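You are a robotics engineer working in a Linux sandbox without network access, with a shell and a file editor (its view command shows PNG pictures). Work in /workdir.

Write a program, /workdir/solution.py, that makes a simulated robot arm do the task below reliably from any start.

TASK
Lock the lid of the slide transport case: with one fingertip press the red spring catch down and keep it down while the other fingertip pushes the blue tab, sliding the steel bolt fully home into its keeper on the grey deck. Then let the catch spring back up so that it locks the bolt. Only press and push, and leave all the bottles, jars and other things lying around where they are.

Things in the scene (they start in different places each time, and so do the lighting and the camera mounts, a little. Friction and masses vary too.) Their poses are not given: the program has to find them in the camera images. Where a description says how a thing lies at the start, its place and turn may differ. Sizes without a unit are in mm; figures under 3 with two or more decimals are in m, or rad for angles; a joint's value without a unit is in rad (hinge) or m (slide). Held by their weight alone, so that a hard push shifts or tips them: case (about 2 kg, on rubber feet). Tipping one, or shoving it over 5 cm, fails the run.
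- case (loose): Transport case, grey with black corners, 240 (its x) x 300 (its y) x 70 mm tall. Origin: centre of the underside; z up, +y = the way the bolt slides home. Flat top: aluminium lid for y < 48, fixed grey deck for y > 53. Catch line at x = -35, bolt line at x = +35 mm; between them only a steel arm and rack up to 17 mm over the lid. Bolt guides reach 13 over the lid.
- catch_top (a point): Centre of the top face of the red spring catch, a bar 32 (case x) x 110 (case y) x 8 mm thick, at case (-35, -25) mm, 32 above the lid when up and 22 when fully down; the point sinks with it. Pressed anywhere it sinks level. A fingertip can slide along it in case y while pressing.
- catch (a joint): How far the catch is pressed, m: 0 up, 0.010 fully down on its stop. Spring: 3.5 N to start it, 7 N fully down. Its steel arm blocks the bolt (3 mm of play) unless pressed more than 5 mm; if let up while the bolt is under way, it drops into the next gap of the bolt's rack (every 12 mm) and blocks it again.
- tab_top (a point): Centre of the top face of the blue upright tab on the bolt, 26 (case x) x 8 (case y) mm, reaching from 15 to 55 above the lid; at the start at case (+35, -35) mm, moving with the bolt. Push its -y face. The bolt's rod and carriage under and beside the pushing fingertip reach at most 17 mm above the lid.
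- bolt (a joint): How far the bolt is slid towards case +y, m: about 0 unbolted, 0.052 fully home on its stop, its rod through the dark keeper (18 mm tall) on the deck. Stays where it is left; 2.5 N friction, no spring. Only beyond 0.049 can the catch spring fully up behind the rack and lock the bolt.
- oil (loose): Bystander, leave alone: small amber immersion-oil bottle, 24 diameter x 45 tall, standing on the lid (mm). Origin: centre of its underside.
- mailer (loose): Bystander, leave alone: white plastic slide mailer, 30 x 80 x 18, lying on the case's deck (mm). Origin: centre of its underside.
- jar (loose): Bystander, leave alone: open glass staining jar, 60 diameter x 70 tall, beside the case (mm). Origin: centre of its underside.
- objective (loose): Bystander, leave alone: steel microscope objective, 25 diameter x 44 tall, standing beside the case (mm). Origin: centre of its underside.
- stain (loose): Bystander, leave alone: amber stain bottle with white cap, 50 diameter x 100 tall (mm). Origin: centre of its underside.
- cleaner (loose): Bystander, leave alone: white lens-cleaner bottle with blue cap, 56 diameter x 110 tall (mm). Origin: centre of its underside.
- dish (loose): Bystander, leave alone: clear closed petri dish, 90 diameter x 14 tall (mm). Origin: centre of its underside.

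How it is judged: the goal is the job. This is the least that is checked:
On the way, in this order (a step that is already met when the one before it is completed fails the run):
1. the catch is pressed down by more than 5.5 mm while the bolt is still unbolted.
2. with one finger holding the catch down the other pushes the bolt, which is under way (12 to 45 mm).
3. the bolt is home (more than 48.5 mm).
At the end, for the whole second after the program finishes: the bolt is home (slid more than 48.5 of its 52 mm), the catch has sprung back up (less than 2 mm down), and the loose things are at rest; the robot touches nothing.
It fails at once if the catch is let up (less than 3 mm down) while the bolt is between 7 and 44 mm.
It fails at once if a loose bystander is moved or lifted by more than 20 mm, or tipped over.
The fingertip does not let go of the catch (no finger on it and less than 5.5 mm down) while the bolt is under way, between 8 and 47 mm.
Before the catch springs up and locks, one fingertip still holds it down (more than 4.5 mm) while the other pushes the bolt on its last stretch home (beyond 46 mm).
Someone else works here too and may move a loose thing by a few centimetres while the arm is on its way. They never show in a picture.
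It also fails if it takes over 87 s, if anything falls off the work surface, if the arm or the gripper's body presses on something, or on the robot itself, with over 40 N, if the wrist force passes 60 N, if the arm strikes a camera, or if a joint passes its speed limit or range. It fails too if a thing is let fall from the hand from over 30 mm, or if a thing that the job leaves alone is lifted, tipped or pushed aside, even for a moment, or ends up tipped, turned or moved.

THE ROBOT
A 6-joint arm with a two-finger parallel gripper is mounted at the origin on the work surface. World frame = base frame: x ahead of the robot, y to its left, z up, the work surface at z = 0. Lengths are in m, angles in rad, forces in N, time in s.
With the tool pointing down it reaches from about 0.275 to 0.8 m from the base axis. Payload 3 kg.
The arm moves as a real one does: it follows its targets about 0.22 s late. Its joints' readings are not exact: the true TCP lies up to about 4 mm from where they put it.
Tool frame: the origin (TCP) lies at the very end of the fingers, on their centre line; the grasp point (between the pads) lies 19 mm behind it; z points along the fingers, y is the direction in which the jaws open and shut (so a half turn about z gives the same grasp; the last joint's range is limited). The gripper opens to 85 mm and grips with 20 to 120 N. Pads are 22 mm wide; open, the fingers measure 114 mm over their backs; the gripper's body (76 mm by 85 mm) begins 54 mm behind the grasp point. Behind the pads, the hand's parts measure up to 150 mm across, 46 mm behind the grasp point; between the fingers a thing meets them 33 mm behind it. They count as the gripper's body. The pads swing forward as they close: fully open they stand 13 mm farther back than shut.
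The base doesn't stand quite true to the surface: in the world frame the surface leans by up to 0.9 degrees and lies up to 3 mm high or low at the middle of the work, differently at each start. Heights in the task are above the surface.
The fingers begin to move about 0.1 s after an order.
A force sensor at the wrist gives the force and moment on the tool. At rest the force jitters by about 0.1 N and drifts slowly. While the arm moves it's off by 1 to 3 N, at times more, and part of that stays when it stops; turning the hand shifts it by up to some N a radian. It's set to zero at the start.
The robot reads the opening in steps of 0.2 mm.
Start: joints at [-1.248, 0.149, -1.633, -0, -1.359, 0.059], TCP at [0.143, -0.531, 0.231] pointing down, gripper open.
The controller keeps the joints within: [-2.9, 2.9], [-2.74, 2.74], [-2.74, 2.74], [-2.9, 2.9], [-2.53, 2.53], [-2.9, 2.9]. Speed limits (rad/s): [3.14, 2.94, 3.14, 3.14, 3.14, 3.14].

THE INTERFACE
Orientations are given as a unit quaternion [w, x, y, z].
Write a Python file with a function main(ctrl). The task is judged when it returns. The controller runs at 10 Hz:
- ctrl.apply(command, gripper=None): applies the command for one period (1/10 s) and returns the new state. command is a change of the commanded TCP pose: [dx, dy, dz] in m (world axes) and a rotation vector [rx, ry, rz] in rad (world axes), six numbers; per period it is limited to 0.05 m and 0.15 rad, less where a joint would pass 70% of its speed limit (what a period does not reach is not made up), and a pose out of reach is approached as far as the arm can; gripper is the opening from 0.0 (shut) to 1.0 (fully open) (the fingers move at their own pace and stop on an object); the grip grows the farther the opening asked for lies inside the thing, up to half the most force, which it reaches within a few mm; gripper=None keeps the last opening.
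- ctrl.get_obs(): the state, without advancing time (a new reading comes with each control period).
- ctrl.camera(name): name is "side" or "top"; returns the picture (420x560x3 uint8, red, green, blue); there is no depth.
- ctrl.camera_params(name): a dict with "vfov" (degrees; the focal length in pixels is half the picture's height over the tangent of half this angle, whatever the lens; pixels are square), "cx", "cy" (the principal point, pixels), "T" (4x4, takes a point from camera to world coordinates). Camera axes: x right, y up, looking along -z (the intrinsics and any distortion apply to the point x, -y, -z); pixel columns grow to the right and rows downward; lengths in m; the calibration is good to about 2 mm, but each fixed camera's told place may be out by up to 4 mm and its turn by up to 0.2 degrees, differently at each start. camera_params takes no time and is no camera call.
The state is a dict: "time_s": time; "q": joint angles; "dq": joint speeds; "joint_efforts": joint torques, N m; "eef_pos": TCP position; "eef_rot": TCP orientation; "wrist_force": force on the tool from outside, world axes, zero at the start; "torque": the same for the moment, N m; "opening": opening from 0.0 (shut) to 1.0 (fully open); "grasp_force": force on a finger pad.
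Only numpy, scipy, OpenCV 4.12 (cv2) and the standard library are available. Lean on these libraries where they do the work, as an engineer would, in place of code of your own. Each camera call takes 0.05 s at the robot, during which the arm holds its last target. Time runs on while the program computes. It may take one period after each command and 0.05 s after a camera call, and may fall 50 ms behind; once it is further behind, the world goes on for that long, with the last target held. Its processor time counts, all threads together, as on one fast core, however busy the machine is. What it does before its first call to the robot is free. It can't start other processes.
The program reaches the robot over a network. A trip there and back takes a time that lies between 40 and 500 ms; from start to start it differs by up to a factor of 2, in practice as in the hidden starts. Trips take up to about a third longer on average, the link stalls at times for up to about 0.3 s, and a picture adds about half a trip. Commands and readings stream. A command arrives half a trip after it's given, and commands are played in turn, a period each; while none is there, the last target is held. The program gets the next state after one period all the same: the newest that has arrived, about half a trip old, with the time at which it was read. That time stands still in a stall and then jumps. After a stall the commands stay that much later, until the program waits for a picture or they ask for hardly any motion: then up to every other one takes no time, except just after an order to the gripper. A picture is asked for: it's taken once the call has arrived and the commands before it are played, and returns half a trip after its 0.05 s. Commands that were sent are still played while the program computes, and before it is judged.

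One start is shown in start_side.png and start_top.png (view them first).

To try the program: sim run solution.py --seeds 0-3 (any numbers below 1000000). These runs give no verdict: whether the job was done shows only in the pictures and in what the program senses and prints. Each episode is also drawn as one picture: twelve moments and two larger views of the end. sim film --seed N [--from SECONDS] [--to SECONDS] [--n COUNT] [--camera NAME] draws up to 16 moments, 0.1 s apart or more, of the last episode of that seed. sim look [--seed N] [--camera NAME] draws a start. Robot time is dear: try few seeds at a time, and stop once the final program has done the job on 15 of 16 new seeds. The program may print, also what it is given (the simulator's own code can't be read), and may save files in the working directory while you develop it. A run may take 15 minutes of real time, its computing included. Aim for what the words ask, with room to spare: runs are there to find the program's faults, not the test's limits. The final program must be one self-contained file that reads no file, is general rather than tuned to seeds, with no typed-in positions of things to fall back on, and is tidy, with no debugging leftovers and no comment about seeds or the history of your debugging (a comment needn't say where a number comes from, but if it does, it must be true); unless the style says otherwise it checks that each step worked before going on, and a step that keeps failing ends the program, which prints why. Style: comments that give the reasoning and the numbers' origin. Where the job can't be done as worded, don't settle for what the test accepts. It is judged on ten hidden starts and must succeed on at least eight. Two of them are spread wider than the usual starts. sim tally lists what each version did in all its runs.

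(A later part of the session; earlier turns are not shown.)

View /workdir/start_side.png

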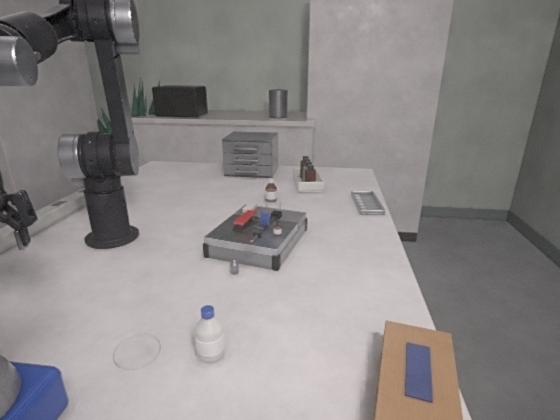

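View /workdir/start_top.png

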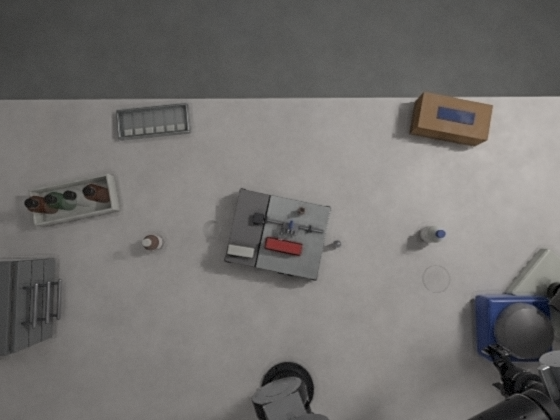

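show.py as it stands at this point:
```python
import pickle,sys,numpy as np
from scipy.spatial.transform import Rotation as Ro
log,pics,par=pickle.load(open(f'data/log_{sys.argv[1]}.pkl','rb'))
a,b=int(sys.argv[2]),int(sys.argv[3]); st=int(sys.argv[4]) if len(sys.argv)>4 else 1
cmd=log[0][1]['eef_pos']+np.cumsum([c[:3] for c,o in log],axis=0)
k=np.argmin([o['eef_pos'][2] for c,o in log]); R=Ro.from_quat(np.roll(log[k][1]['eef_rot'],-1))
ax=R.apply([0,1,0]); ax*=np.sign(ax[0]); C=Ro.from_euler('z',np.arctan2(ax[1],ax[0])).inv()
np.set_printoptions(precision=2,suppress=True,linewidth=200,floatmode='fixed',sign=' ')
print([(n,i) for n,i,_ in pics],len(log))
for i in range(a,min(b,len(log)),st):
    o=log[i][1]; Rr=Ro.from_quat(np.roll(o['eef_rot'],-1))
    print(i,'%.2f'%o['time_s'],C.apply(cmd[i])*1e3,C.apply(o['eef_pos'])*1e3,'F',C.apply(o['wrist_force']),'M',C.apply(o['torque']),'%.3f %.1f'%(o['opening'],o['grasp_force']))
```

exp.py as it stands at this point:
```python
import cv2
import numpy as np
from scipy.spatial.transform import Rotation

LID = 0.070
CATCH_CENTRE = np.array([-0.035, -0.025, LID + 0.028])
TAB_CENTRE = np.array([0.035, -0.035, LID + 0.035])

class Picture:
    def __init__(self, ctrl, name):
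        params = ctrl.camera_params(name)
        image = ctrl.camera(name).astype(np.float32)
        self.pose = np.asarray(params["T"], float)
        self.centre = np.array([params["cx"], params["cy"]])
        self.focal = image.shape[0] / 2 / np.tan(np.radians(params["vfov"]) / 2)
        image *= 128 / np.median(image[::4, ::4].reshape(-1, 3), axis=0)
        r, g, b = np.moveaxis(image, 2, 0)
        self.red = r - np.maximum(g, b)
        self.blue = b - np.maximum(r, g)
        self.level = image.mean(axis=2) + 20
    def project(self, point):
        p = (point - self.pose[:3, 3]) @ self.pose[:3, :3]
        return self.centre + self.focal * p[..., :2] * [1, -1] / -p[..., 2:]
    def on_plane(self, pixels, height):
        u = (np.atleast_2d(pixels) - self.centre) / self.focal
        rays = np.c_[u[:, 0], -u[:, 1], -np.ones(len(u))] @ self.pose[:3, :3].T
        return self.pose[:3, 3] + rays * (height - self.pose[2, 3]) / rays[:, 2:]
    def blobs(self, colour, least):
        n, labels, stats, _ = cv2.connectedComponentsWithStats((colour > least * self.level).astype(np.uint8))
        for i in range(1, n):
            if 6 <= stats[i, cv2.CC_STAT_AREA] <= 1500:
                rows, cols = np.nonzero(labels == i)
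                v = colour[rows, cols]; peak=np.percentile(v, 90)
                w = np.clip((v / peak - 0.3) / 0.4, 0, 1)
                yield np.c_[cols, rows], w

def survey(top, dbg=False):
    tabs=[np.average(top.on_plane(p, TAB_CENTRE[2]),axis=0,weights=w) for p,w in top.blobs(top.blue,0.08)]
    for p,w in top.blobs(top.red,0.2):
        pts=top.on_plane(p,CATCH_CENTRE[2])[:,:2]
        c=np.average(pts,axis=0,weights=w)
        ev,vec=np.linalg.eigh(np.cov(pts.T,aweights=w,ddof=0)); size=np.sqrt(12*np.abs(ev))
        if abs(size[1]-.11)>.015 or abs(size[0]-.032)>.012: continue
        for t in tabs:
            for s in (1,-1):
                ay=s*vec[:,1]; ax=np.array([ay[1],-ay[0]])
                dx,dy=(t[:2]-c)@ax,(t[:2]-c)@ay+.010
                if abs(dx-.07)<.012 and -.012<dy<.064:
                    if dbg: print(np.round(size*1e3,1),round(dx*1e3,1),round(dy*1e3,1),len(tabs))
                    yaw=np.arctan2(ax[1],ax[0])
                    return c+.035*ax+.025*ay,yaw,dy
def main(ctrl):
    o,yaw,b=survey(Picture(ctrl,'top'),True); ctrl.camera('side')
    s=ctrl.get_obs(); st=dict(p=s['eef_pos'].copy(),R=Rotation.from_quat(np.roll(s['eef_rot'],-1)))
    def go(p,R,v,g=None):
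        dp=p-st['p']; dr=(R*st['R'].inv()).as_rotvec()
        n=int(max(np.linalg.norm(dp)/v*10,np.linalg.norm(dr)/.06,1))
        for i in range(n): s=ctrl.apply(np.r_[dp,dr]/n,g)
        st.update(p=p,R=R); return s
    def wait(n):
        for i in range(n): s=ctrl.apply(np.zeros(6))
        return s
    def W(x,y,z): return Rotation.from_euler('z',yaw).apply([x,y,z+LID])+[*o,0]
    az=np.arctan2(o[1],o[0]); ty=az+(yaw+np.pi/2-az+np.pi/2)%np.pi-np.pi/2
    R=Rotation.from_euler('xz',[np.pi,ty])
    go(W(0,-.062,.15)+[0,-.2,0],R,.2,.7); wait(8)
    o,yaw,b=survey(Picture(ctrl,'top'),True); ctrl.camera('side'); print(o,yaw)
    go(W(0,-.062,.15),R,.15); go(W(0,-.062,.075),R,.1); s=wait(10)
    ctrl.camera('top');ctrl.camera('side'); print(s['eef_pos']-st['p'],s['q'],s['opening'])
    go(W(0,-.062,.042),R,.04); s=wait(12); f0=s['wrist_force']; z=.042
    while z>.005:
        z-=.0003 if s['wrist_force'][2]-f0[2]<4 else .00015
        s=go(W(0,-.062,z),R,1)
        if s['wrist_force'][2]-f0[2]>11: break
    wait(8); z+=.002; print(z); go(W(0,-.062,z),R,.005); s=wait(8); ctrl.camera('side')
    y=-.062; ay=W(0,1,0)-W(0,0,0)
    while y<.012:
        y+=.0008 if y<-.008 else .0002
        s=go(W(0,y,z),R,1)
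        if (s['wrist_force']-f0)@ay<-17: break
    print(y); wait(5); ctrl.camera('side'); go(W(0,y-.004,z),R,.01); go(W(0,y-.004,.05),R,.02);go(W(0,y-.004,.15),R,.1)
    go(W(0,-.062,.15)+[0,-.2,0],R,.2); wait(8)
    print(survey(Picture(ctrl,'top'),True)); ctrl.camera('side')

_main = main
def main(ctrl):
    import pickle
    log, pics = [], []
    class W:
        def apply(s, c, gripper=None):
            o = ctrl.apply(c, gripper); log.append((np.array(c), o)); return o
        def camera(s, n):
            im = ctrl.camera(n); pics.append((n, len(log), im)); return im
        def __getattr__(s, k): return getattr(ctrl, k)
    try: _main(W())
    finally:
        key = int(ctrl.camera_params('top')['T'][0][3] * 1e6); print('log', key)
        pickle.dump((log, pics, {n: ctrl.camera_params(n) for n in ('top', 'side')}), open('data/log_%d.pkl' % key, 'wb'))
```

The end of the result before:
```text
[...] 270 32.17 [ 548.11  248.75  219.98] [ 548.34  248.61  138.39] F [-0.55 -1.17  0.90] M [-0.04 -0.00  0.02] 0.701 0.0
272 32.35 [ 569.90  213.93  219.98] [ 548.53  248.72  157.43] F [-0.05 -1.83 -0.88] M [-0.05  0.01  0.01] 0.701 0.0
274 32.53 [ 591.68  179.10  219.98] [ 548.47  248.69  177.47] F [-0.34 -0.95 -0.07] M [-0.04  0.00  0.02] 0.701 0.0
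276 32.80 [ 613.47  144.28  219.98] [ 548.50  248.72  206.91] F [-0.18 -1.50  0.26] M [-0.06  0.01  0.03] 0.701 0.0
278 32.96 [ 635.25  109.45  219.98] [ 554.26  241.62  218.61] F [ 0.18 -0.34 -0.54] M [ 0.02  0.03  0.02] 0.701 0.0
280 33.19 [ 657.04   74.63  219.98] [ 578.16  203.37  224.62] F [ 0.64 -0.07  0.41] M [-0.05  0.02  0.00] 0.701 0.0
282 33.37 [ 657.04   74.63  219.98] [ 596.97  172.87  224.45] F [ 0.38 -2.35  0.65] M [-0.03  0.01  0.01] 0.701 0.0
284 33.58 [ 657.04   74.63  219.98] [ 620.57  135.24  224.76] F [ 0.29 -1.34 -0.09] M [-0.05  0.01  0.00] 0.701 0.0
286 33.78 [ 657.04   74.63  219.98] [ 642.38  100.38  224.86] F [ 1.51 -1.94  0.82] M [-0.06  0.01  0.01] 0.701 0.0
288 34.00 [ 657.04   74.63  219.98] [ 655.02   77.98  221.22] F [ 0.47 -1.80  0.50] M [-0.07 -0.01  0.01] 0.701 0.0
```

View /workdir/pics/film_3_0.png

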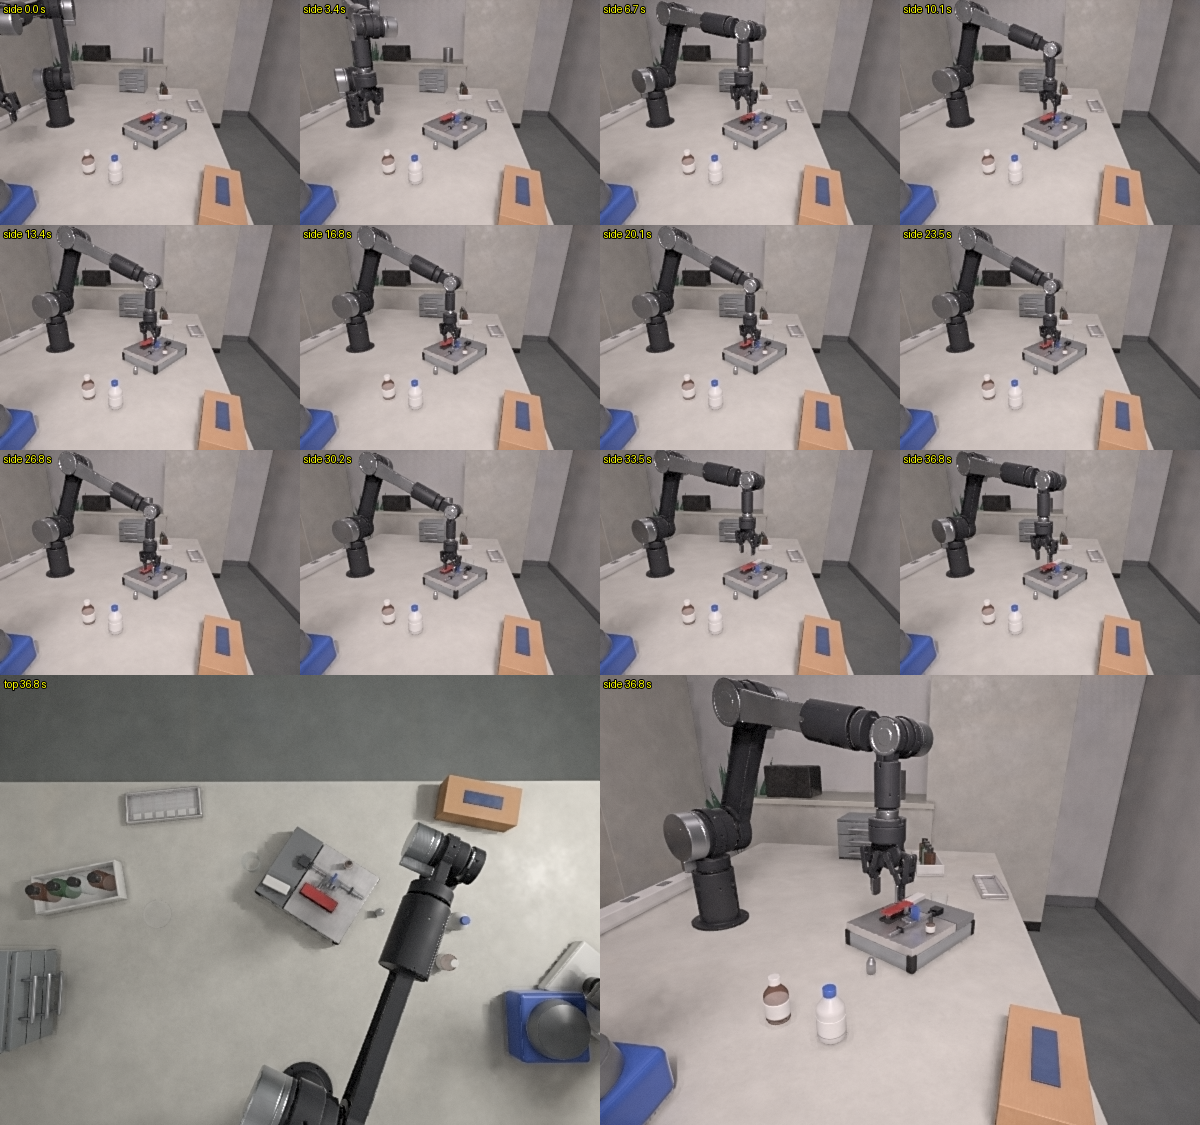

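```bash
cd /workdir; python3 - <<'E'
s=open('exp.py').read()
a=s.index("    go(W(0,-.062,.042)"); b=s.index("    print(y); wait(5)")
s=s[:a]+'''    go(W(0,-.062,.040),R,.04); s=wait(12); f0=s['wrist_force']; m0=s['torque']; z=.040
    while z>.005:
        z-=.0003; zl=s['eef_pos'][2]
        s=go(W(0,-.062,z),R,1)
        if s['grasp_force']>.5: break
    zt=(zl+s['eef_pos'][2])/2-.008; z=zt-LID-.0005; print(zt)
    go(W(0,-.062,z),R,.005); s=wait(12); ctrl.camera('side')
    y=-.062; ay=W(0,1,0)-W(0,0,0)
    while y<.012:
        y+=.0005 if y<-.008 else .0002
        z+=.04*(zt-s['eef_pos'][2])
        s=go(W(0,y,z),R,1)
        fy=(s['wrist_force']-f0)@ay; ft=(-fy-(s['torque']-m0)[2]/.034)/2
        if fy<-16 or ft>6: break
'''+s[b:]
open('exp.py','w').write(s)
E
sim run exp.py --seeds 0; python3 show.py 464410 130 380 2
```

```text
seed 0: ran (31.99 s)
  peaks (forces smoothed over 0.04 s; joint_speed as a share of its limit): {'wrist_N': 23.23, 'joint_speed': 0.14}
  printed:
    [ 33.1 107.5] 70.7 2.2 6
    [ 33. 107.] 70.9 0.9 3
    [ 0.62558141 -0.0434286 ] -0.5792409779364297
    [ 2.63011076e-04 -8.19263236e-05  1.18170462e-03] [-0.10660167  0.3379365  -1.5844556   0.00161637 -1.21813086 -1.09855803] 0.7008899297423887
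    0.09075882606445607
    -0.05049999999999999
    [ 33.  107.3] 72.5 1.1 3
    (array([ 0.62799878, -0.03966464]), np.float64(-0.5781170740547654), np.float64(0.0010653407948292004))
    log 464410
seed 0 drawn, picture: /workdir/pics/film_4_0.png
1 run
[('top', 0), ('side', 0), ('top', 46), ('side', 46), ('top', 76), ('side', 76), ('side', 166), ('side', 194), ('top', 238), ('side', 238)] 238
130 16.87 [ 548.37  241.72   99.48] [ 548.45  241.71  102.08] F [-0.10 -1.16 -0.05] M [-0.05  0.01  0.01] 0.701 0.0
132 17.10 [ 548.37  241.72   98.88] [ 548.44  241.70  101.37] F [-0.02 -1.08  0.24] M [-0.05 -0.00  0.02] 0.701 0.0
134 17.30 [ 548.37  241.72   98.28] [ 548.43  241.71  100.76] F [-0.25 -1.46  0.00] M [-0.05 -0.01  0.01] 0.701 0.0
136 17.46 [ 548.37  241.72   97.68] [ 548.45  241.68  100.30] F [-0.10 -1.45 -0.15] M [-0.05 -0.00  0.02] 0.701 0.0
138 17.69 [ 548.37  241.72   97.08] [ 548.44  241.71   99.60] F [-0.30 -1.57 -0.32] M [-0.05  0.00  0.01] 0.701 0.0
140 17.89 [ 548.37  241.72   96.48] [ 548.44  241.70   98.99] F [-0.39 -1.09 -0.13] M [-0.04 -0.00  0.02] 0.701 0.0
142 18.09 [ 548.37  241.72   95.88] [ 548.48  241.71   98.66] F [-0.85 -1.76  3.15] M [-0.10  0.22  0.02] 0.701 1.5
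144 18.30 [ 548.37  241.72   94.86] [ 548.58  241.74   98.19] F [-1.70 -2.41  3.27] M [-0.25  0.46  0.05] 0.701 1.6
146 18.43 [ 548.37  241.72   93.83] [ 548.47  241.70   97.38] F [-0.95 -1.56  3.68] M [-0.05  0.26  0.02] 0.701 1.7
148 18.68 [ 548.37  241.72   92.81] [ 548.54  241.64   96.67] F [-2.33  1.32  3.86] M [ 0.47  0.51 -0.08] 0.701 1.9
150 18.83 [ 548.37  241.72   91.78] [ 548.53  241.65   96.01] F [-2.54  1.69  4.04] M [ 0.49  0.54 -0.07] 0.701 2.0
152 19.07 [ 548.37  241.72   90.76] [ 548.49  241.66   94.85] F [-2.26  1.45  4.27] M [ 0.54  0.55 -0.09] 0.701 2.2
154 19.28 [ 548.37  241.72   90.24] [ 548.53  241.64   93.78] F [-2.61  1.83  4.68] M [ 0.58  0.59 -0.10] 0.701 2.4
156 19.45 [ 548.37  241.72   90.24] [ 548.52  241.64   92.91] F [-2.74  2.00  5.05] M [ 0.61  0.63 -0.09] 0.701 2.5
158 19.69 [ 548.37  241.72   90.24] [ 548.53  241.66   91.71] F [-2.62  2.24  5.50] M [ 0.63  0.66 -0.10] 0.701 2.7
160 19.90 [ 548.37  241.72   90.24] [ 548.54  241.67   91.03] F [-2.94  2.20  5.80] M [ 0.66  0.69 -0.08] 0.701 2.8
162 20.03 [ 548.37  241.72   90.24] [ 548.53  241.68   90.92] F [-2.73  2.33  5.87] M [ 0.65  0.70 -0.09] 0.701 2.8
164 20.28 [ 548.37  241.72   90.24] [ 548.53  241.65   90.89] F [-2.87  2.25  5.95] M [ 0.65  0.71 -0.09] 0.701 2.8
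166 21.18 [ 548.38  242.22   90.24] [ 548.54  241.66   90.89] F [-2.92  2.49  5.90] M [ 0.64  0.70 -0.11] 0.701 2.8
168 21.37 [ 548.38  243.22   90.23] [ 548.54  241.67   90.91] F [-2.84  2.42  5.86] M [ 0.65  0.70 -0.11] 0.701 2.8
170 21.53 [ 548.38  244.22   90.22] [ 548.52  241.67   90.89] F [-2.88  2.47  5.95] M [ 0.65  0.70 -0.11] 0.701 2.8
172 21.79 [ 548.39  245.22   90.21] [ 548.49  241.72   90.89] F [-2.11  0.02  5.93] M [ 0.15  0.54 -0.02] 0.701 2.8
174 21.96 [ 548.39  246.22   90.20] [ 548.41  241.85   90.62] F [-0.48 -1.58  6.07] M [-0.16  0.26  0.04] 0.701 2.9
176 22.15 [ 548.40  247.22   90.23] [ 548.19  241.92   89.84] F [ 2.93 -3.12  5.99] M [-0.37 -0.41  0.06] 0.701 3.0
178 22.29 [ 548.40  248.22   90.31] [ 548.16  241.98   89.50] F [ 3.58 -5.22  6.16] M [-0.77 -0.51  0.13] 0.701 3.1
180 22.57 [ 548.41  249.22   90.42] [ 547.78  242.36   88.72] F [ 4.27 -6.78  6.65] M [-0.99 -0.63  0.16] 0.701 3.2
182 22.77 [ 548.41  250.22   90.59] [ 547.54  242.71   88.42] F [ 4.98 -8.68  8.13] M [-1.40 -0.67  0.26] 0.701 4.2
184 22.99 [ 548.41  251.22   90.78] [ 547.51  242.77   88.28] F [  5.29 -10.48  12.47] M [-1.74 -0.61  0.31] 0.701 6.3
186 23.18 [ 548.42  252.22   90.98] [ 547.65  242.88   88.23] F [  2.91 -15.02  13.78] M [-2.58 -0.14  0.47] 0.701 7.0
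188 23.33 [ 548.42  253.22   91.18] [ 547.78  243.01   88.16] F [  0.79 -18.57  16.21] M [-3.26  0.35  0.59] 0.701 8.2
190 23.51 [ 548.42  253.22   91.18] [ 547.80  243.95   88.20] F [ -0.64 -16.55  15.88] M [-2.90  0.58  0.53] 0.701 8.1
192 23.77 [ 548.42  253.22   91.18] [ 547.84  245.39   88.25] F [ -1.40 -16.61  15.46] M [-2.87  0.72  0.53] 0.701 7.8
194 24.84 [ 548.42  251.88   91.18] [ 547.73  247.35   88.34] F [  0.09 -15.44  12.78] M [-2.68  0.41  0.48] 0.701 6.5
196 25.01 [ 548.41  249.22   91.18] [ 547.73  247.37   88.34] F [ -0.13 -15.63  12.75] M [-2.69  0.43  0.49] 0.701 6.5
198 25.25 [ 548.41  249.22   95.30] [ 547.72  247.38   88.36] F [  0.09 -15.62  12.62] M [-2.67  0.43  0.49] 0.701 6.5
200 25.46 [ 548.41  249.22   99.41] [ 547.72  247.35   88.34] F [ -0.16 -15.67  12.57] M [-2.67  0.42  0.48] 0.701 6.5
202 25.62 [ 548.41  249.22  103.53] [ 547.70  247.35   88.33] F [  0.10 -15.58  12.58] M [-2.67  0.43  0.49] 0.701 6.5
204 25.78 [ 548.41  249.22  107.64] [ 547.59  247.32   88.35] F [  2.11 -13.00  11.88] M [-2.22 -0.03  0.39] 0.701 6.0
206 26.06 [ 548.41  249.22  111.75] [ 546.90  247.19   89.07] F [ 6.00 -2.39  6.07] M [-0.17 -0.97  0.02] 0.701 3.0
208 26.26 [ 548.41  249.22  115.87] [ 546.86  247.19   93.06] F [ 4.57 -1.70  4.43] M [-0.07 -0.72  0.01] 0.701 2.3
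210 26.42 [ 548.41  249.22  119.98] [ 546.76  247.16   98.90] F [ 1.46 -1.84  0.70] M [-0.07 -0.06  0.02] 0.701 0.0
212 26.62 [ 548.41  249.22  142.21] [ 547.18  248.98  106.77] F [-0.74 -1.40  0.13] M [-0.04 -0.01  0.02] 0.701 0.0
214 26.87 [ 548.41  249.22  164.43] [ 547.93  249.86  113.89] F [-0.91 -1.65 -0.22] M [-0.05  0.01  0.03] 0.701 0.0
216 26.92 [ 548.41  249.22  186.65] [ 547.97  249.91  115.03] F [-0.34 -1.11 -0.37] M [-0.04 -0.00  0.01] 0.701 0.0
218 27.24 [ 548.41  249.22  208.87] [ 547.84  250.00  130.59] F [-0.16 -1.16 -0.64] M [-0.03 -0.00  0.00] 0.701 0.0
220 27.39 [ 559.28  231.68  219.98] [ 548.64  249.84  145.75] F [-0.38 -1.31 -0.41] M [-0.04  0.01  0.01] 0.701 0.0
222 27.65 [ 581.02  196.61  219.98] [ 548.62  248.91  168.54] F [-0.36 -1.71  0.22] M [-0.04  0.00  0.02] 0.701 0.0
224 27.86 [ 602.76  161.54  219.98] [ 548.83  249.02  191.39] F [-0.16 -1.67 -0.04] M [-0.04  0.01  0.02] 0.701 0.0
226 28.05 [ 624.51  126.47  219.98] [ 549.86  247.68  211.80] F [-0.63 -0.31  1.17] M [ 0.03  0.03  0.01] 0.701 0.0
228 28.26 [ 646.25   91.40  219.98] [ 565.27  224.00  223.73] F [-1.70 -2.07  0.00] M [-0.03  0.02  0.01] 0.701 0.0
230 28.42 [ 657.12   73.87  219.98] [ 581.65  197.30  224.59] F [-1.27 -2.41  1.01] M [-0.03  0.01  0.01] 0.701 0.0
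232 28.42 [ 657.12   73.87  219.98] [ 581.65  197.30  224.59] F [-1.27 -2.41  1.01] M [-0.03  0.01  0.01] 0.701 0.0
234 28.87 [ 657.12   73.87  219.98] [ 630.13  118.60  224.99] F [-1.04 -2.05 -0.24] M [-0.05  0.01  0.00] 0.701 0.0
236 28.98 [ 657.12   73.87  219.98] [ 641.25  100.44  224.14] F [ 0.46 -0.45 -0.20] M [-0.06 -0.01  0.02] 0.701 0.0
```

```bash
cd /workdir; python3 - <<'E'
import pickle,numpy as np
np.set_printoptions(precision=2,suppress=True,linewidth=200,floatmode='fixed',sign=' ')
log,_,_=pickle.load(open('data/log_464410.pkl','rb'))
for i in range(164,196,2): print(i,(log[i][1]['q']-log[166][1]['q'])*1e3,log[i][1]['joint_efforts'])
E
cat base.py - logw.py > exp.py <<'E'
def main(ctrl):
    o,yaw,b=survey(Picture(ctrl,'top'),True); ctrl.camera('side')
    s=ctrl.get_obs(); st=dict(p=s['eef_pos'].copy(),R=Rotation.from_quat(np.roll(s['eef_rot'],-1)))
    def go(pR,v,g=None):
        p,R=pR
        dp=p-st['p']; dr=(R*st['R'].inv()).as_rotvec()
        n=int(max(np.linalg.norm(dp)/v*10,np.linalg.norm(dr)/.06,1))
        for i in range(n): s=ctrl.apply(np.r_[dp,dr]/n,g)
        st.update(p=p,R=R); return s
    def wait(n):
        for i in range(n): s=ctrl.apply(np.zeros(6))
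        return s
    az=np.arctan2(o[1],o[0]); ty=az+(yaw+np.pi/2-az+np.pi/2)%np.pi-np.pi/2
    def P(th,z,dy=0):
        return Rotation.from_euler('z',yaw).apply([-.035+.0355*np.cos(th),-.025+.0355*np.sin(th),z+LID])+[o[0],o[1]+dy,0],Rotation.from_euler('xz',[np.pi,ty+th])
    th=np.radians(-33)
    go(P(th,.15,-.2),.2,64/85); wait(8)
    o,yaw,b=survey(Picture(ctrl,'top'),True); ctrl.camera('side'); print(o,yaw)
    go(P(th,.15),.15); go(P(th,.075),.1); s=wait(10)
    ctrl.camera('top');ctrl.camera('side')
    go(P(th,.040),.04); s=wait(12); f0=s['wrist_force']; m0=s['torque']; z=.040
    while z>.005:
        z-=.0003; zl=s['eef_pos'][2]
        s=go(P(th,z),1)
        if s['grasp_force']>.5: break
    zt=(zl+s['eef_pos'][2])/2-.008; z=zt-LID-.0005; print(zt)
    go(P(th,z),.005); s=wait(12); ctrl.camera('side')
    while th<np.radians(33):
        th+=np.radians(.4 if th<.2 else .2)
        z+=.04*(zt-s['eef_pos'][2])
        s=go(P(th,z),1)
        t=np.array([-np.sin(th+yaw),np.cos(th+yaw),0])
        fy=(s['wrist_force']-f0)@t; ft=(-fy-(s['torque']-m0)[2]/.0355)/2
        if fy<-12 or ft>8: break
    print(np.degrees(th)); wait(5); ctrl.camera('side'); th-=.1; go(P(th,z),.01); go(P(th,.05),.02);go(P(th,.15),.1)
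    go(P(th,.15,-.2),.2); wait(8)
    print(survey(Picture(ctrl,'top'),True)); ctrl.camera('side')
E
cat > show.py <<'E'
import pickle,sys,numpy as np
from scipy.spatial.transform import Rotation as Ro
log,pics,par=pickle.load(open(f'data/log_{sys.argv[1]}.pkl','rb'))
st=int(sys.argv[2]) if len(sys.argv)>2 else 3
cmd=log[0][1]['eef_pos']+np.cumsum([c[:3] for c,o in log],axis=0); cy=np.degrees(np.cumsum([c[5] for c,o in log]))
k=[i for i,(c,o) in enumerate(log) if o['grasp_force']>.5]
np.set_printoptions(precision=2,suppress=True,linewidth=200,floatmode='fixed',sign=' ')
print([(n,i) for n,i,_ in pics],len(log))
def ax(o): return Ro.from_quat(np.roll(o['eef_rot'],-1)).apply([0,1,0])
o0=log[k[0]-4][1]; sg=np.sign(ax(log[k[len(k)//2]][1])[0]); a0=None
for i in range(k[0]-6,k[-1]+4,st):
    o=log[i][1]; a=ax(o)*sg; an=np.arctan2(a[1],a[0]); C=Ro.from_euler('z',an).inv()
    if a0 is None: a0=an; p0=o['eef_pos']-.0355*a; c0=cy[i]
    F=C.apply(o['wrist_force']-o0['wrist_force']); M=C.apply(o['torque']-o0['torque'])
    print(i,'%.2f cmd %5.1f z%.1f | %5.1f z%.1f'%(o['time_s'],cy[i]-c0,cmd[i][2]*1e3,np.degrees(an-a0),o['eef_pos'][2]*1e3),(o['eef_pos']-.0355*a-p0)[:2]*1e3,'F',F,'Mz %.2f ft %.2f gf %.2f op %.3f'%(M[2],(-F[1]-M[2]/.0355)/2,o['grasp_force'],o['opening']))
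E
sim run exp.py --seeds 0; python3 show.py 464410 3
```

```text
164 [ 0.01  0.00 -0.00 -0.05 -0.05 -0.00] [10.23 -5.80  5.55 -5.27  2.66 -0.80]
166 [ 0.00  0.00  0.00  0.00  0.00  0.00] [10.19 -5.80  5.56 -5.30  2.68 -0.75]
168 [ 0.01 -0.03 -0.01 -0.01 -0.00  0.02] [10.24 -5.77  5.57 -5.31  2.68 -0.75]
170 [ 0.02 -0.01 -0.02  0.02 -0.04  0.02] [10.27 -5.73  5.59 -5.29  2.71 -0.78]
172 [ 0.18 -0.01 -0.02 -0.11 -0.06 -0.02] [10.66 -2.28  7.75 -5.25  2.62 -0.49]
174 [ 1.20  0.60  0.01 -1.72  0.00 -0.08] [11.99 -5.38 10.07 -3.86  2.52 -0.02]
176 [ 1.95  2.01  0.05 -2.74  0.13 -0.11] [13.52 -5.13 12.89 -3.16  2.30  0.51]
178 [ 2.44  2.60 -0.00 -3.50  0.46 -0.10] [14.76 -4.83 15.01 -2.54  1.80  0.90]
180 [ 3.67  3.94 -0.03 -4.28  0.63  1.68] [15.39 -5.27 18.75 -2.08  1.66  0.95]
182 [ 4.42  4.50  0.04 -4.41  0.61  2.40] [16.64 -4.30 21.00 -2.03  1.51  1.04]
184 [ 5.18  4.88  0.10 -5.76  0.55  3.62] [18.09 -2.02 24.30 -0.86  1.25  1.10]
186 [ 5.76  5.48  0.69 -6.84  0.34  4.48] [19.98 -2.02 25.36 -0.11  1.06  1.29]
188 [ 6.25  6.12  1.28 -7.66  0.16  5.21] [21.46 -1.40 26.54  0.54  0.77  1.41]
190 [ 7.65  6.80  2.26 -7.72  0.12  6.72] [20.08 -1.60 26.87  0.51  0.48  1.28]
192 [ 9.74  7.90  3.84 -7.69  0.09  8.65] [19.76 -1.99 27.48  0.51 -0.01  1.30]
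194 [12.72  9.70  6.43 -7.68 -0.98 11.52] [19.40 -3.30 27.81  0.49 -0.04  1.28]
seed 0: ran (45.97 s)
  peaks (forces smoothed over 0.04 s; joint_speed as a share of its limit): {'wrist_N': 13.61, 'joint_speed': 0.12}
  printed:
    [ 33.1 107.5] 70.7 2.2 6
    [ 33.  106.8] 70.9 0.7 3
    [ 0.62570693 -0.04325949] -0.5785128484331591
    0.08988387468851525
    23.400000000000052
    [ 32.5 106.4] 71.7 54.3 4
    (array([ 0.62386459, -0.04542407]), np.float64(-0.5761944423375401), np.float64(0.05431440183314677))
    log 464410
seed 0 drawn, picture: /workdir/pics/film_5_0.png
1 run
[('top', 0), ('side', 0), ('top', 36), ('side', 36), ('top', 66), ('side', 66), ('side', 159), ('side', 334), ('top', 379), ('side', 379)] 379
129 16.87 cmd   0.0 z96.8 |   0.0 z99.4 [ 0.00  0.00] F [ 0.06 -0.12 -0.22] Mz 0.00 ft -0.01 gf 0.00 op 0.753
132 17.20 cmd   0.0 z95.9 |   0.0 z98.4 [-0.00 -0.01] F [ 0.20 -0.20 -0.20] Mz -0.01 ft 0.25 gf 0.00 op 0.753
135 17.46 cmd   0.0 z95.0 |   0.0 z97.8 [ 0.00 -0.02] F [-0.18 -0.61  2.68] Mz 0.02 ft 0.08 gf 1.51 op 0.753
138 17.79 cmd   0.0 z93.5 |   0.0 z96.7 [ 0.03 -0.01] F [-0.80 -1.40  3.13] Mz 0.04 ft 0.18 gf 1.72 op 0.753
141 18.09 cmd   0.0 z91.9 |   0.0 z95.8 [ 0.01  0.00] F [-0.92 -1.10  3.72] Mz 0.03 ft 0.13 gf 1.88 op 0.753
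144 18.32 cmd   0.0 z90.4 |   0.0 z94.7 [-0.01  0.00] F [-0.86 -0.84  4.04] Mz 0.04 ft -0.09 gf 2.06 op 0.753
147 18.68 cmd   0.0 z89.4 |   0.0 z92.9 [ 0.02  0.00] F [-1.49 -0.99  4.60] Mz 0.03 ft 0.10 gf 2.37 op 0.753
150 18.97 cmd   0.0 z89.4 |   0.0 z91.5 [ 0.01  0.00] F [-1.57 -0.88  4.88] Mz 0.03 ft 0.08 gf 2.62 op 0.753
153 19.28 cmd   0.0 z89.4 |   0.0 z90.2 [ 0.01  0.02] F [-1.91 -0.93  5.41] Mz 0.03 ft 0.03 gf 2.84 op 0.753
156 19.53 cmd   0.0 z89.4 |   0.0 z90.1 [ 0.02  0.02] F [-1.89 -0.91  5.38] Mz 0.03 ft 0.01 gf 2.86 op 0.753
159 20.57 cmd   0.4 z89.4 |   0.0 z90.0 [ 0.03  0.02] F [-1.83 -0.75  5.46] Mz 0.04 ft -0.18 gf 2.87 op 0.753
162 20.88 cmd   1.6 z89.3 |   0.0 z90.1 [ 0.03 -0.01] F [-1.80 -0.83  5.52] Mz 0.03 ft 0.05 gf 2.87 op 0.753
165 21.18 cmd   2.8 z89.3 |   0.4 z90.0 [ 0.00 -0.04] F [-2.99  0.72  5.51] Mz -0.05 ft 0.36 gf 2.80 op 0.753
168 21.44 cmd   4.0 z89.3 |   1.3 z89.1 [-0.21  0.11] F [ 1.70  2.96  5.97] Mz -0.14 ft 0.51 gf 3.03 op 0.753
171 21.78 cmd   5.2 z89.5 |   2.6 z88.3 [-0.80  0.14] F [ 3.23  5.79  6.12] Mz -0.18 ft -0.34 gf 3.18 op 0.753
174 22.08 cmd   6.4 z89.7 |   3.7 z87.7 [-1.31  0.18] F [  4.63   6.88  10.98] Mz -0.27 ft 0.36 gf 5.49 op 0.753
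177 22.29 cmd   7.6 z89.9 |   4.6 z87.7 [-1.33  0.17] F [  2.63   3.84  10.84] Mz -0.19 ft 0.69 gf 5.57 op 0.753
180 22.66 cmd   8.8 z90.2 |   5.8 z87.7 [-1.39  0.15] F [  1.43   1.57  11.86] Mz -0.11 ft 0.82 gf 6.05 op 0.753
183 22.98 cmd  10.0 z90.4 |   6.9 z87.7 [-1.40  0.15] F [ 0.27 -0.29 11.87] Mz -0.06 ft 1.00 gf 6.12 op 0.753
186 23.27 cmd  11.2 z90.7 |   8.0 z87.7 [-1.34  0.15] F [-0.42 -1.19 11.78] Mz -0.03 ft 1.03 gf 6.01 op 0.753
189 23.50 cmd  12.4 z91.0 |   8.9 z87.7 [-1.30  0.12] F [-1.02 -1.25 11.08] Mz -0.00 ft 0.67 gf 5.73 op 0.753
192 23.86 cmd  13.6 z91.2 |  10.4 z87.8 [-1.39  0.13] F [ 0.58  0.12  8.02] Mz -0.04 ft 0.50 gf 4.20 op 0.753
195 24.06 cmd  14.8 z91.5 |  11.2 z87.8 [-1.44  0.12] F [ 0.66  0.23  6.49] Mz -0.05 ft 0.62 gf 3.66 op 0.753
198 24.48 cmd  16.0 z91.7 |  12.9 z88.0 [-1.51  0.14] F [ 0.90  0.06  5.85] Mz -0.05 ft 0.74 gf 3.13 op 0.753
201 24.71 cmd  17.2 z91.9 |  13.6 z88.1 [-1.54  0.14] F [ 0.59 -0.05  5.89] Mz -0.04 ft 0.57 gf 3.11 op 0.753
204 25.03 cmd  18.4 z92.1 |  14.8 z88.2 [-1.76  0.05] F [ 0.96  0.01  4.60] Mz -0.22 ft 3.11 gf 4.36 op 0.753
207 25.38 cmd  19.6 z92.3 |  16.3 z89.6 [-1.89 -0.03] F [-0.17 -2.23  2.86] Mz -0.13 ft 2.99 gf 4.08 op 0.753
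210 25.64 cmd  20.8 z92.3 |  17.4 z91.3 [-1.54 -0.08] F [-3.09 -5.66  2.28] Mz 0.02 ft 2.57 gf 3.79 op 0.753
213 25.96 cmd  22.0 z92.1 |  18.7 z91.6 [-1.33 -0.09] F [-2.57 -5.30  2.93] Mz -0.02 ft 2.96 gf 3.75 op 0.753
216 26.27 cmd  23.2 z91.9 |  19.9 z91.8 [-1.18 -0.13] F [-2.62 -4.93  2.59] Mz -0.03 ft 2.89 gf 3.70 op 0.753
219 26.52 cmd  24.4 z91.6 |  20.9 z91.9 [-1.03 -0.11] F [-3.10 -4.76  2.99] Mz -0.02 ft 2.72 gf 3.74 op 0.753
222 26.89 cmd  25.6 z91.4 |  22.4 z91.9 [-0.87 -0.09] F [-3.46 -4.83  4.15] Mz -0.03 ft 2.87 gf 3.81 op 0.753
225 27.17 cmd  26.8 z91.2 |  23.5 z91.8 [-0.74 -0.10] F [-3.23 -4.79  5.02] Mz -0.03 ft 2.76 gf 3.82 op 0.753
228 27.48 cmd  28.0 z90.9 |  24.8 z91.7 [-0.61 -0.10] F [-3.38 -4.30  6.12] Mz -0.04 ft 2.65 gf 3.84 op 0.753
231 27.77 cmd  29.2 z90.7 |  25.9 z91.7 [-0.48 -0.13] F [-3.31 -4.34  6.58] Mz -0.04 ft 2.78 gf 3.85 op 0.753
234 28.07 cmd  30.4 z90.5 |  27.1 z91.6 [-0.37 -0.15] F [-2.91 -4.11  7.51] Mz -0.06 ft 2.84 gf 3.87 op 0.753
237 28.39 cmd  31.6 z90.3 |  28.4 z91.5 [-0.24 -0.19] F [-2.23 -3.74  7.48] Mz -0.06 ft 2.77 gf 3.88 op 0.753
240 28.68 cmd  32.8 z90.1 |  29.6 z91.4 [-0.14 -0.22] F [-1.77 -3.38  7.66] Mz -0.08 ft 2.86 gf 3.90 op 0.753
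243 28.97 cmd  34.0 z89.9 |  30.7 z91.3 [-0.04 -0.27] F [-1.15 -3.12  7.89] Mz -0.07 ft 2.58 gf 3.92 op 0.753
246 29.23 cmd  35.2 z89.8 |  31.7 z91.2 [ 0.05 -0.30] F [-0.39 -3.85  7.53] Mz -0.09 ft 3.21 gf 3.94 op 0.753
249 29.57 cmd  36.4 z89.6 |  33.1 z91.1 [ 0.12 -0.35] F [ 0.19 -3.22  7.14] Mz -0.11 ft 3.16 gf 3.96 op 0.753
252 29.88 cmd  37.6 z89.5 |  34.3 z90.9 [ 0.16 -0.42] F [ 0.93 -2.91  6.99] Mz -0.14 ft 3.41 gf 3.98 op 0.753
255 30.15 cmd  38.8 z89.3 |  35.4 z90.8 [ 0.21 -0.46] F [ 1.20 -3.25  7.39] Mz -0.12 ft 3.37 gf 4.01 op 0.753
258 30.48 cmd  40.0 z89.2 |  36.7 z90.7 [ 0.24 -0.50] F [ 1.53 -3.02  7.00] Mz -0.14 ft 3.50 gf 4.03 op 0.753
261 30.73 cmd  41.2 z89.1 |  37.7 z90.6 [ 0.27 -0.52] F [ 1.39 -3.12  7.17] Mz -0.14 ft 3.49 gf 4.05 op 0.753
264 31.06 cmd  42.4 z89.1 |  39.0 z90.4 [ 0.29 -0.52] F [ 1.88 -3.42  6.79] Mz -0.15 ft 3.81 gf 4.07 op 0.753
267 31.36 cmd  43.6 z89.0 |  40.2 z90.3 [ 0.30 -0.55] F [ 1.86 -3.35  6.67] Mz -0.14 ft 3.71 gf 4.09 op 0.753
270 31.67 cmd  44.8 z88.9 |  41.5 z90.3 [ 0.35 -0.58] F [ 2.13 -3.41  6.68] Mz -0.14 ft 3.74 gf 4.11 op 0.753
273 31.82 cmd  45.4 z88.9 |  42.1 z90.2 [ 0.33 -0.57] F [ 2.11 -3.27  6.78] Mz -0.14 ft 3.62 gf 4.12 op 0.753
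276 32.23 cmd  46.0 z88.9 |  43.7 z90.1 [ 0.37 -0.61] F [ 1.92 -3.63  6.35] Mz -0.15 ft 3.91 gf 4.14 op 0.753
279 32.52 cmd  46.6 z88.8 |  44.7 z90.0 [ 0.37 -0.62] F [ 1.64 -3.68  6.27] Mz -0.15 ft 3.91 gf 4.15 op 0.753
282 32.88 cmd  47.2 z88.8 |  45.5 z90.0 [ 0.40 -0.62] F [ 1.96 -4.01  6.44] Mz -0.15 ft 4.07 gf 4.15 op 0.753
285 33.17 cmd  47.8 z88.8 |  46.1 z90.0 [ 0.41 -0.63] F [ 1.97 -3.59  6.62] Mz -0.14 ft 3.71 gf 4.15 op 0.753
288 33.49 cmd  48.4 z88.8 |  46.8 z89.9 [ 0.43 -0.63] F [ 1.70 -3.46  6.42] Mz -0.16 ft 3.93 gf 4.15 op 0.753
291 33.77 cmd  49.0 z88.8 |  47.3 z89.9 [ 0.44 -0.63] F [ 2.16 -3.74  6.14] Mz -0.15 ft 3.92 gf 4.16 op 0.753
294 34.08 cmd  49.6 z88.8 |  47.9 z89.9 [ 0.43 -0.63] F [ 1.95 -3.95  6.45] Mz -0.15 ft 4.04 gf 4.17 op 0.753
297 34.37 cmd  50.2 z88.8 |  48.5 z89.9 [ 0.46 -0.64] F [ 2.04 -4.12  6.38] Mz -0.15 ft 4.17 gf 4.18 op 0.753
300 34.68 cmd  50.8 z88.8 |  49.1 z89.8 [ 0.48 -0.65] F [ 1.88 -3.99  6.44] Mz -0.17 ft 4.32 gf 4.18 op 0.753
303 34.93 cmd  51.4 z88.8 |  49.6 z89.8 [ 0.48 -0.66] F [ 1.69 -3.84  6.00] Mz -0.14 ft 3.96 gf 4.18 op 0.753
306 35.23 cmd  52.0 z88.8 |  50.2 z89.9 [ 0.51 -0.66] F [ 1.91 -3.99  6.10] Mz -0.14 ft 3.96 gf 4.16 op 0.753
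309 35.56 cmd  52.6 z88.8 |  50.9 z89.8 [ 0.52 -0.65] F [ 1.87 -4.44  6.13] Mz -0.16 ft 4.46 gf 4.18 op 0.753
312 35.84 cmd  53.2 z88.8 |  51.5 z89.8 [ 0.55 -0.66] F [ 1.38 -3.99  5.94] Mz -0.16 ft 4.22 gf 4.14 op 0.753
315 36.15 cmd  53.8 z88.8 |  52.1 z89.8 [ 0.55 -0.68] F [ 1.37 -4.23  6.20] Mz -0.15 ft 4.28 gf 4.18 op 0.753
318 36.45 cmd  54.4 z88.8 |  52.7 z89.8 [ 0.59 -0.65] F [ 1.52 -4.34  5.82] Mz -0.15 ft 4.23 gf 4.16 op 0.753
321 36.72 cmd  55.0 z88.9 |  53.2 z89.8 [ 0.59 -0.68] F [ 1.14 -4.17  5.81] Mz -0.15 ft 4.27 gf 4.13 op 0.753
324 37.08 cmd  55.6 z88.9 |  53.9 z89.8 [ 0.62 -0.68] F [ 1.48 -4.42  5.94] Mz -0.16 ft 4.42 gf 4.17 op 0.753
327 37.35 cmd  56.2 z88.9 |  54.4 z89.8 [ 0.62 -0.70] F [ 1.63 -4.99  5.94] Mz -0.29 ft 6.58 gf 5.04 op 0.753
330 37.58 cmd  56.4 z88.9 |  54.8 z89.8 [ 0.62 -0.95] F [ 2.11 -7.01  5.74] Mz -0.62 ft 12.18 gf 7.39 op 0.753
333 37.98 cmd  56.4 z88.9 |  55.5 z89.8 [ 0.62 -1.51] F [  2.70 -11.37   5.79] Mz -0.89 ft 18.24 gf 9.86 op 0.753
336 38.81 cmd  50.7 z88.9 |  56.1 z89.9 [ 0.60 -1.86] F [  2.40 -10.72   5.87] Mz -0.89 ft 17.96 gf 9.84 op 0.753
339 39.17 cmd  50.7 z95.1 |  55.8 z89.9 [ 0.63 -1.71] F [  1.48 -11.14   5.68] Mz -0.33 ft 10.28 gf 7.02 op 0.753
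342 39.48 cmd  50.7 z101.3 |  52.3 z89.8 [ 1.05  0.52] F [-0.44 -6.50  5.76] Mz 0.23 ft 0.04 gf 2.92 op 0.753
345 39.82 cmd  50.7 z107.5 |  51.2 z91.2 [ 0.56  1.36] F [ 3.78 -2.37  4.91] Mz 0.07 ft 0.26 gf 2.55 op 0.753
348 40.12 cmd  50.7 z113.8 |  51.0 z98.5 [-0.63  1.57] F [ 0.04 -0.62 -0.59] Mz 0.01 ft 0.14 gf 0.00 op 0.753
```

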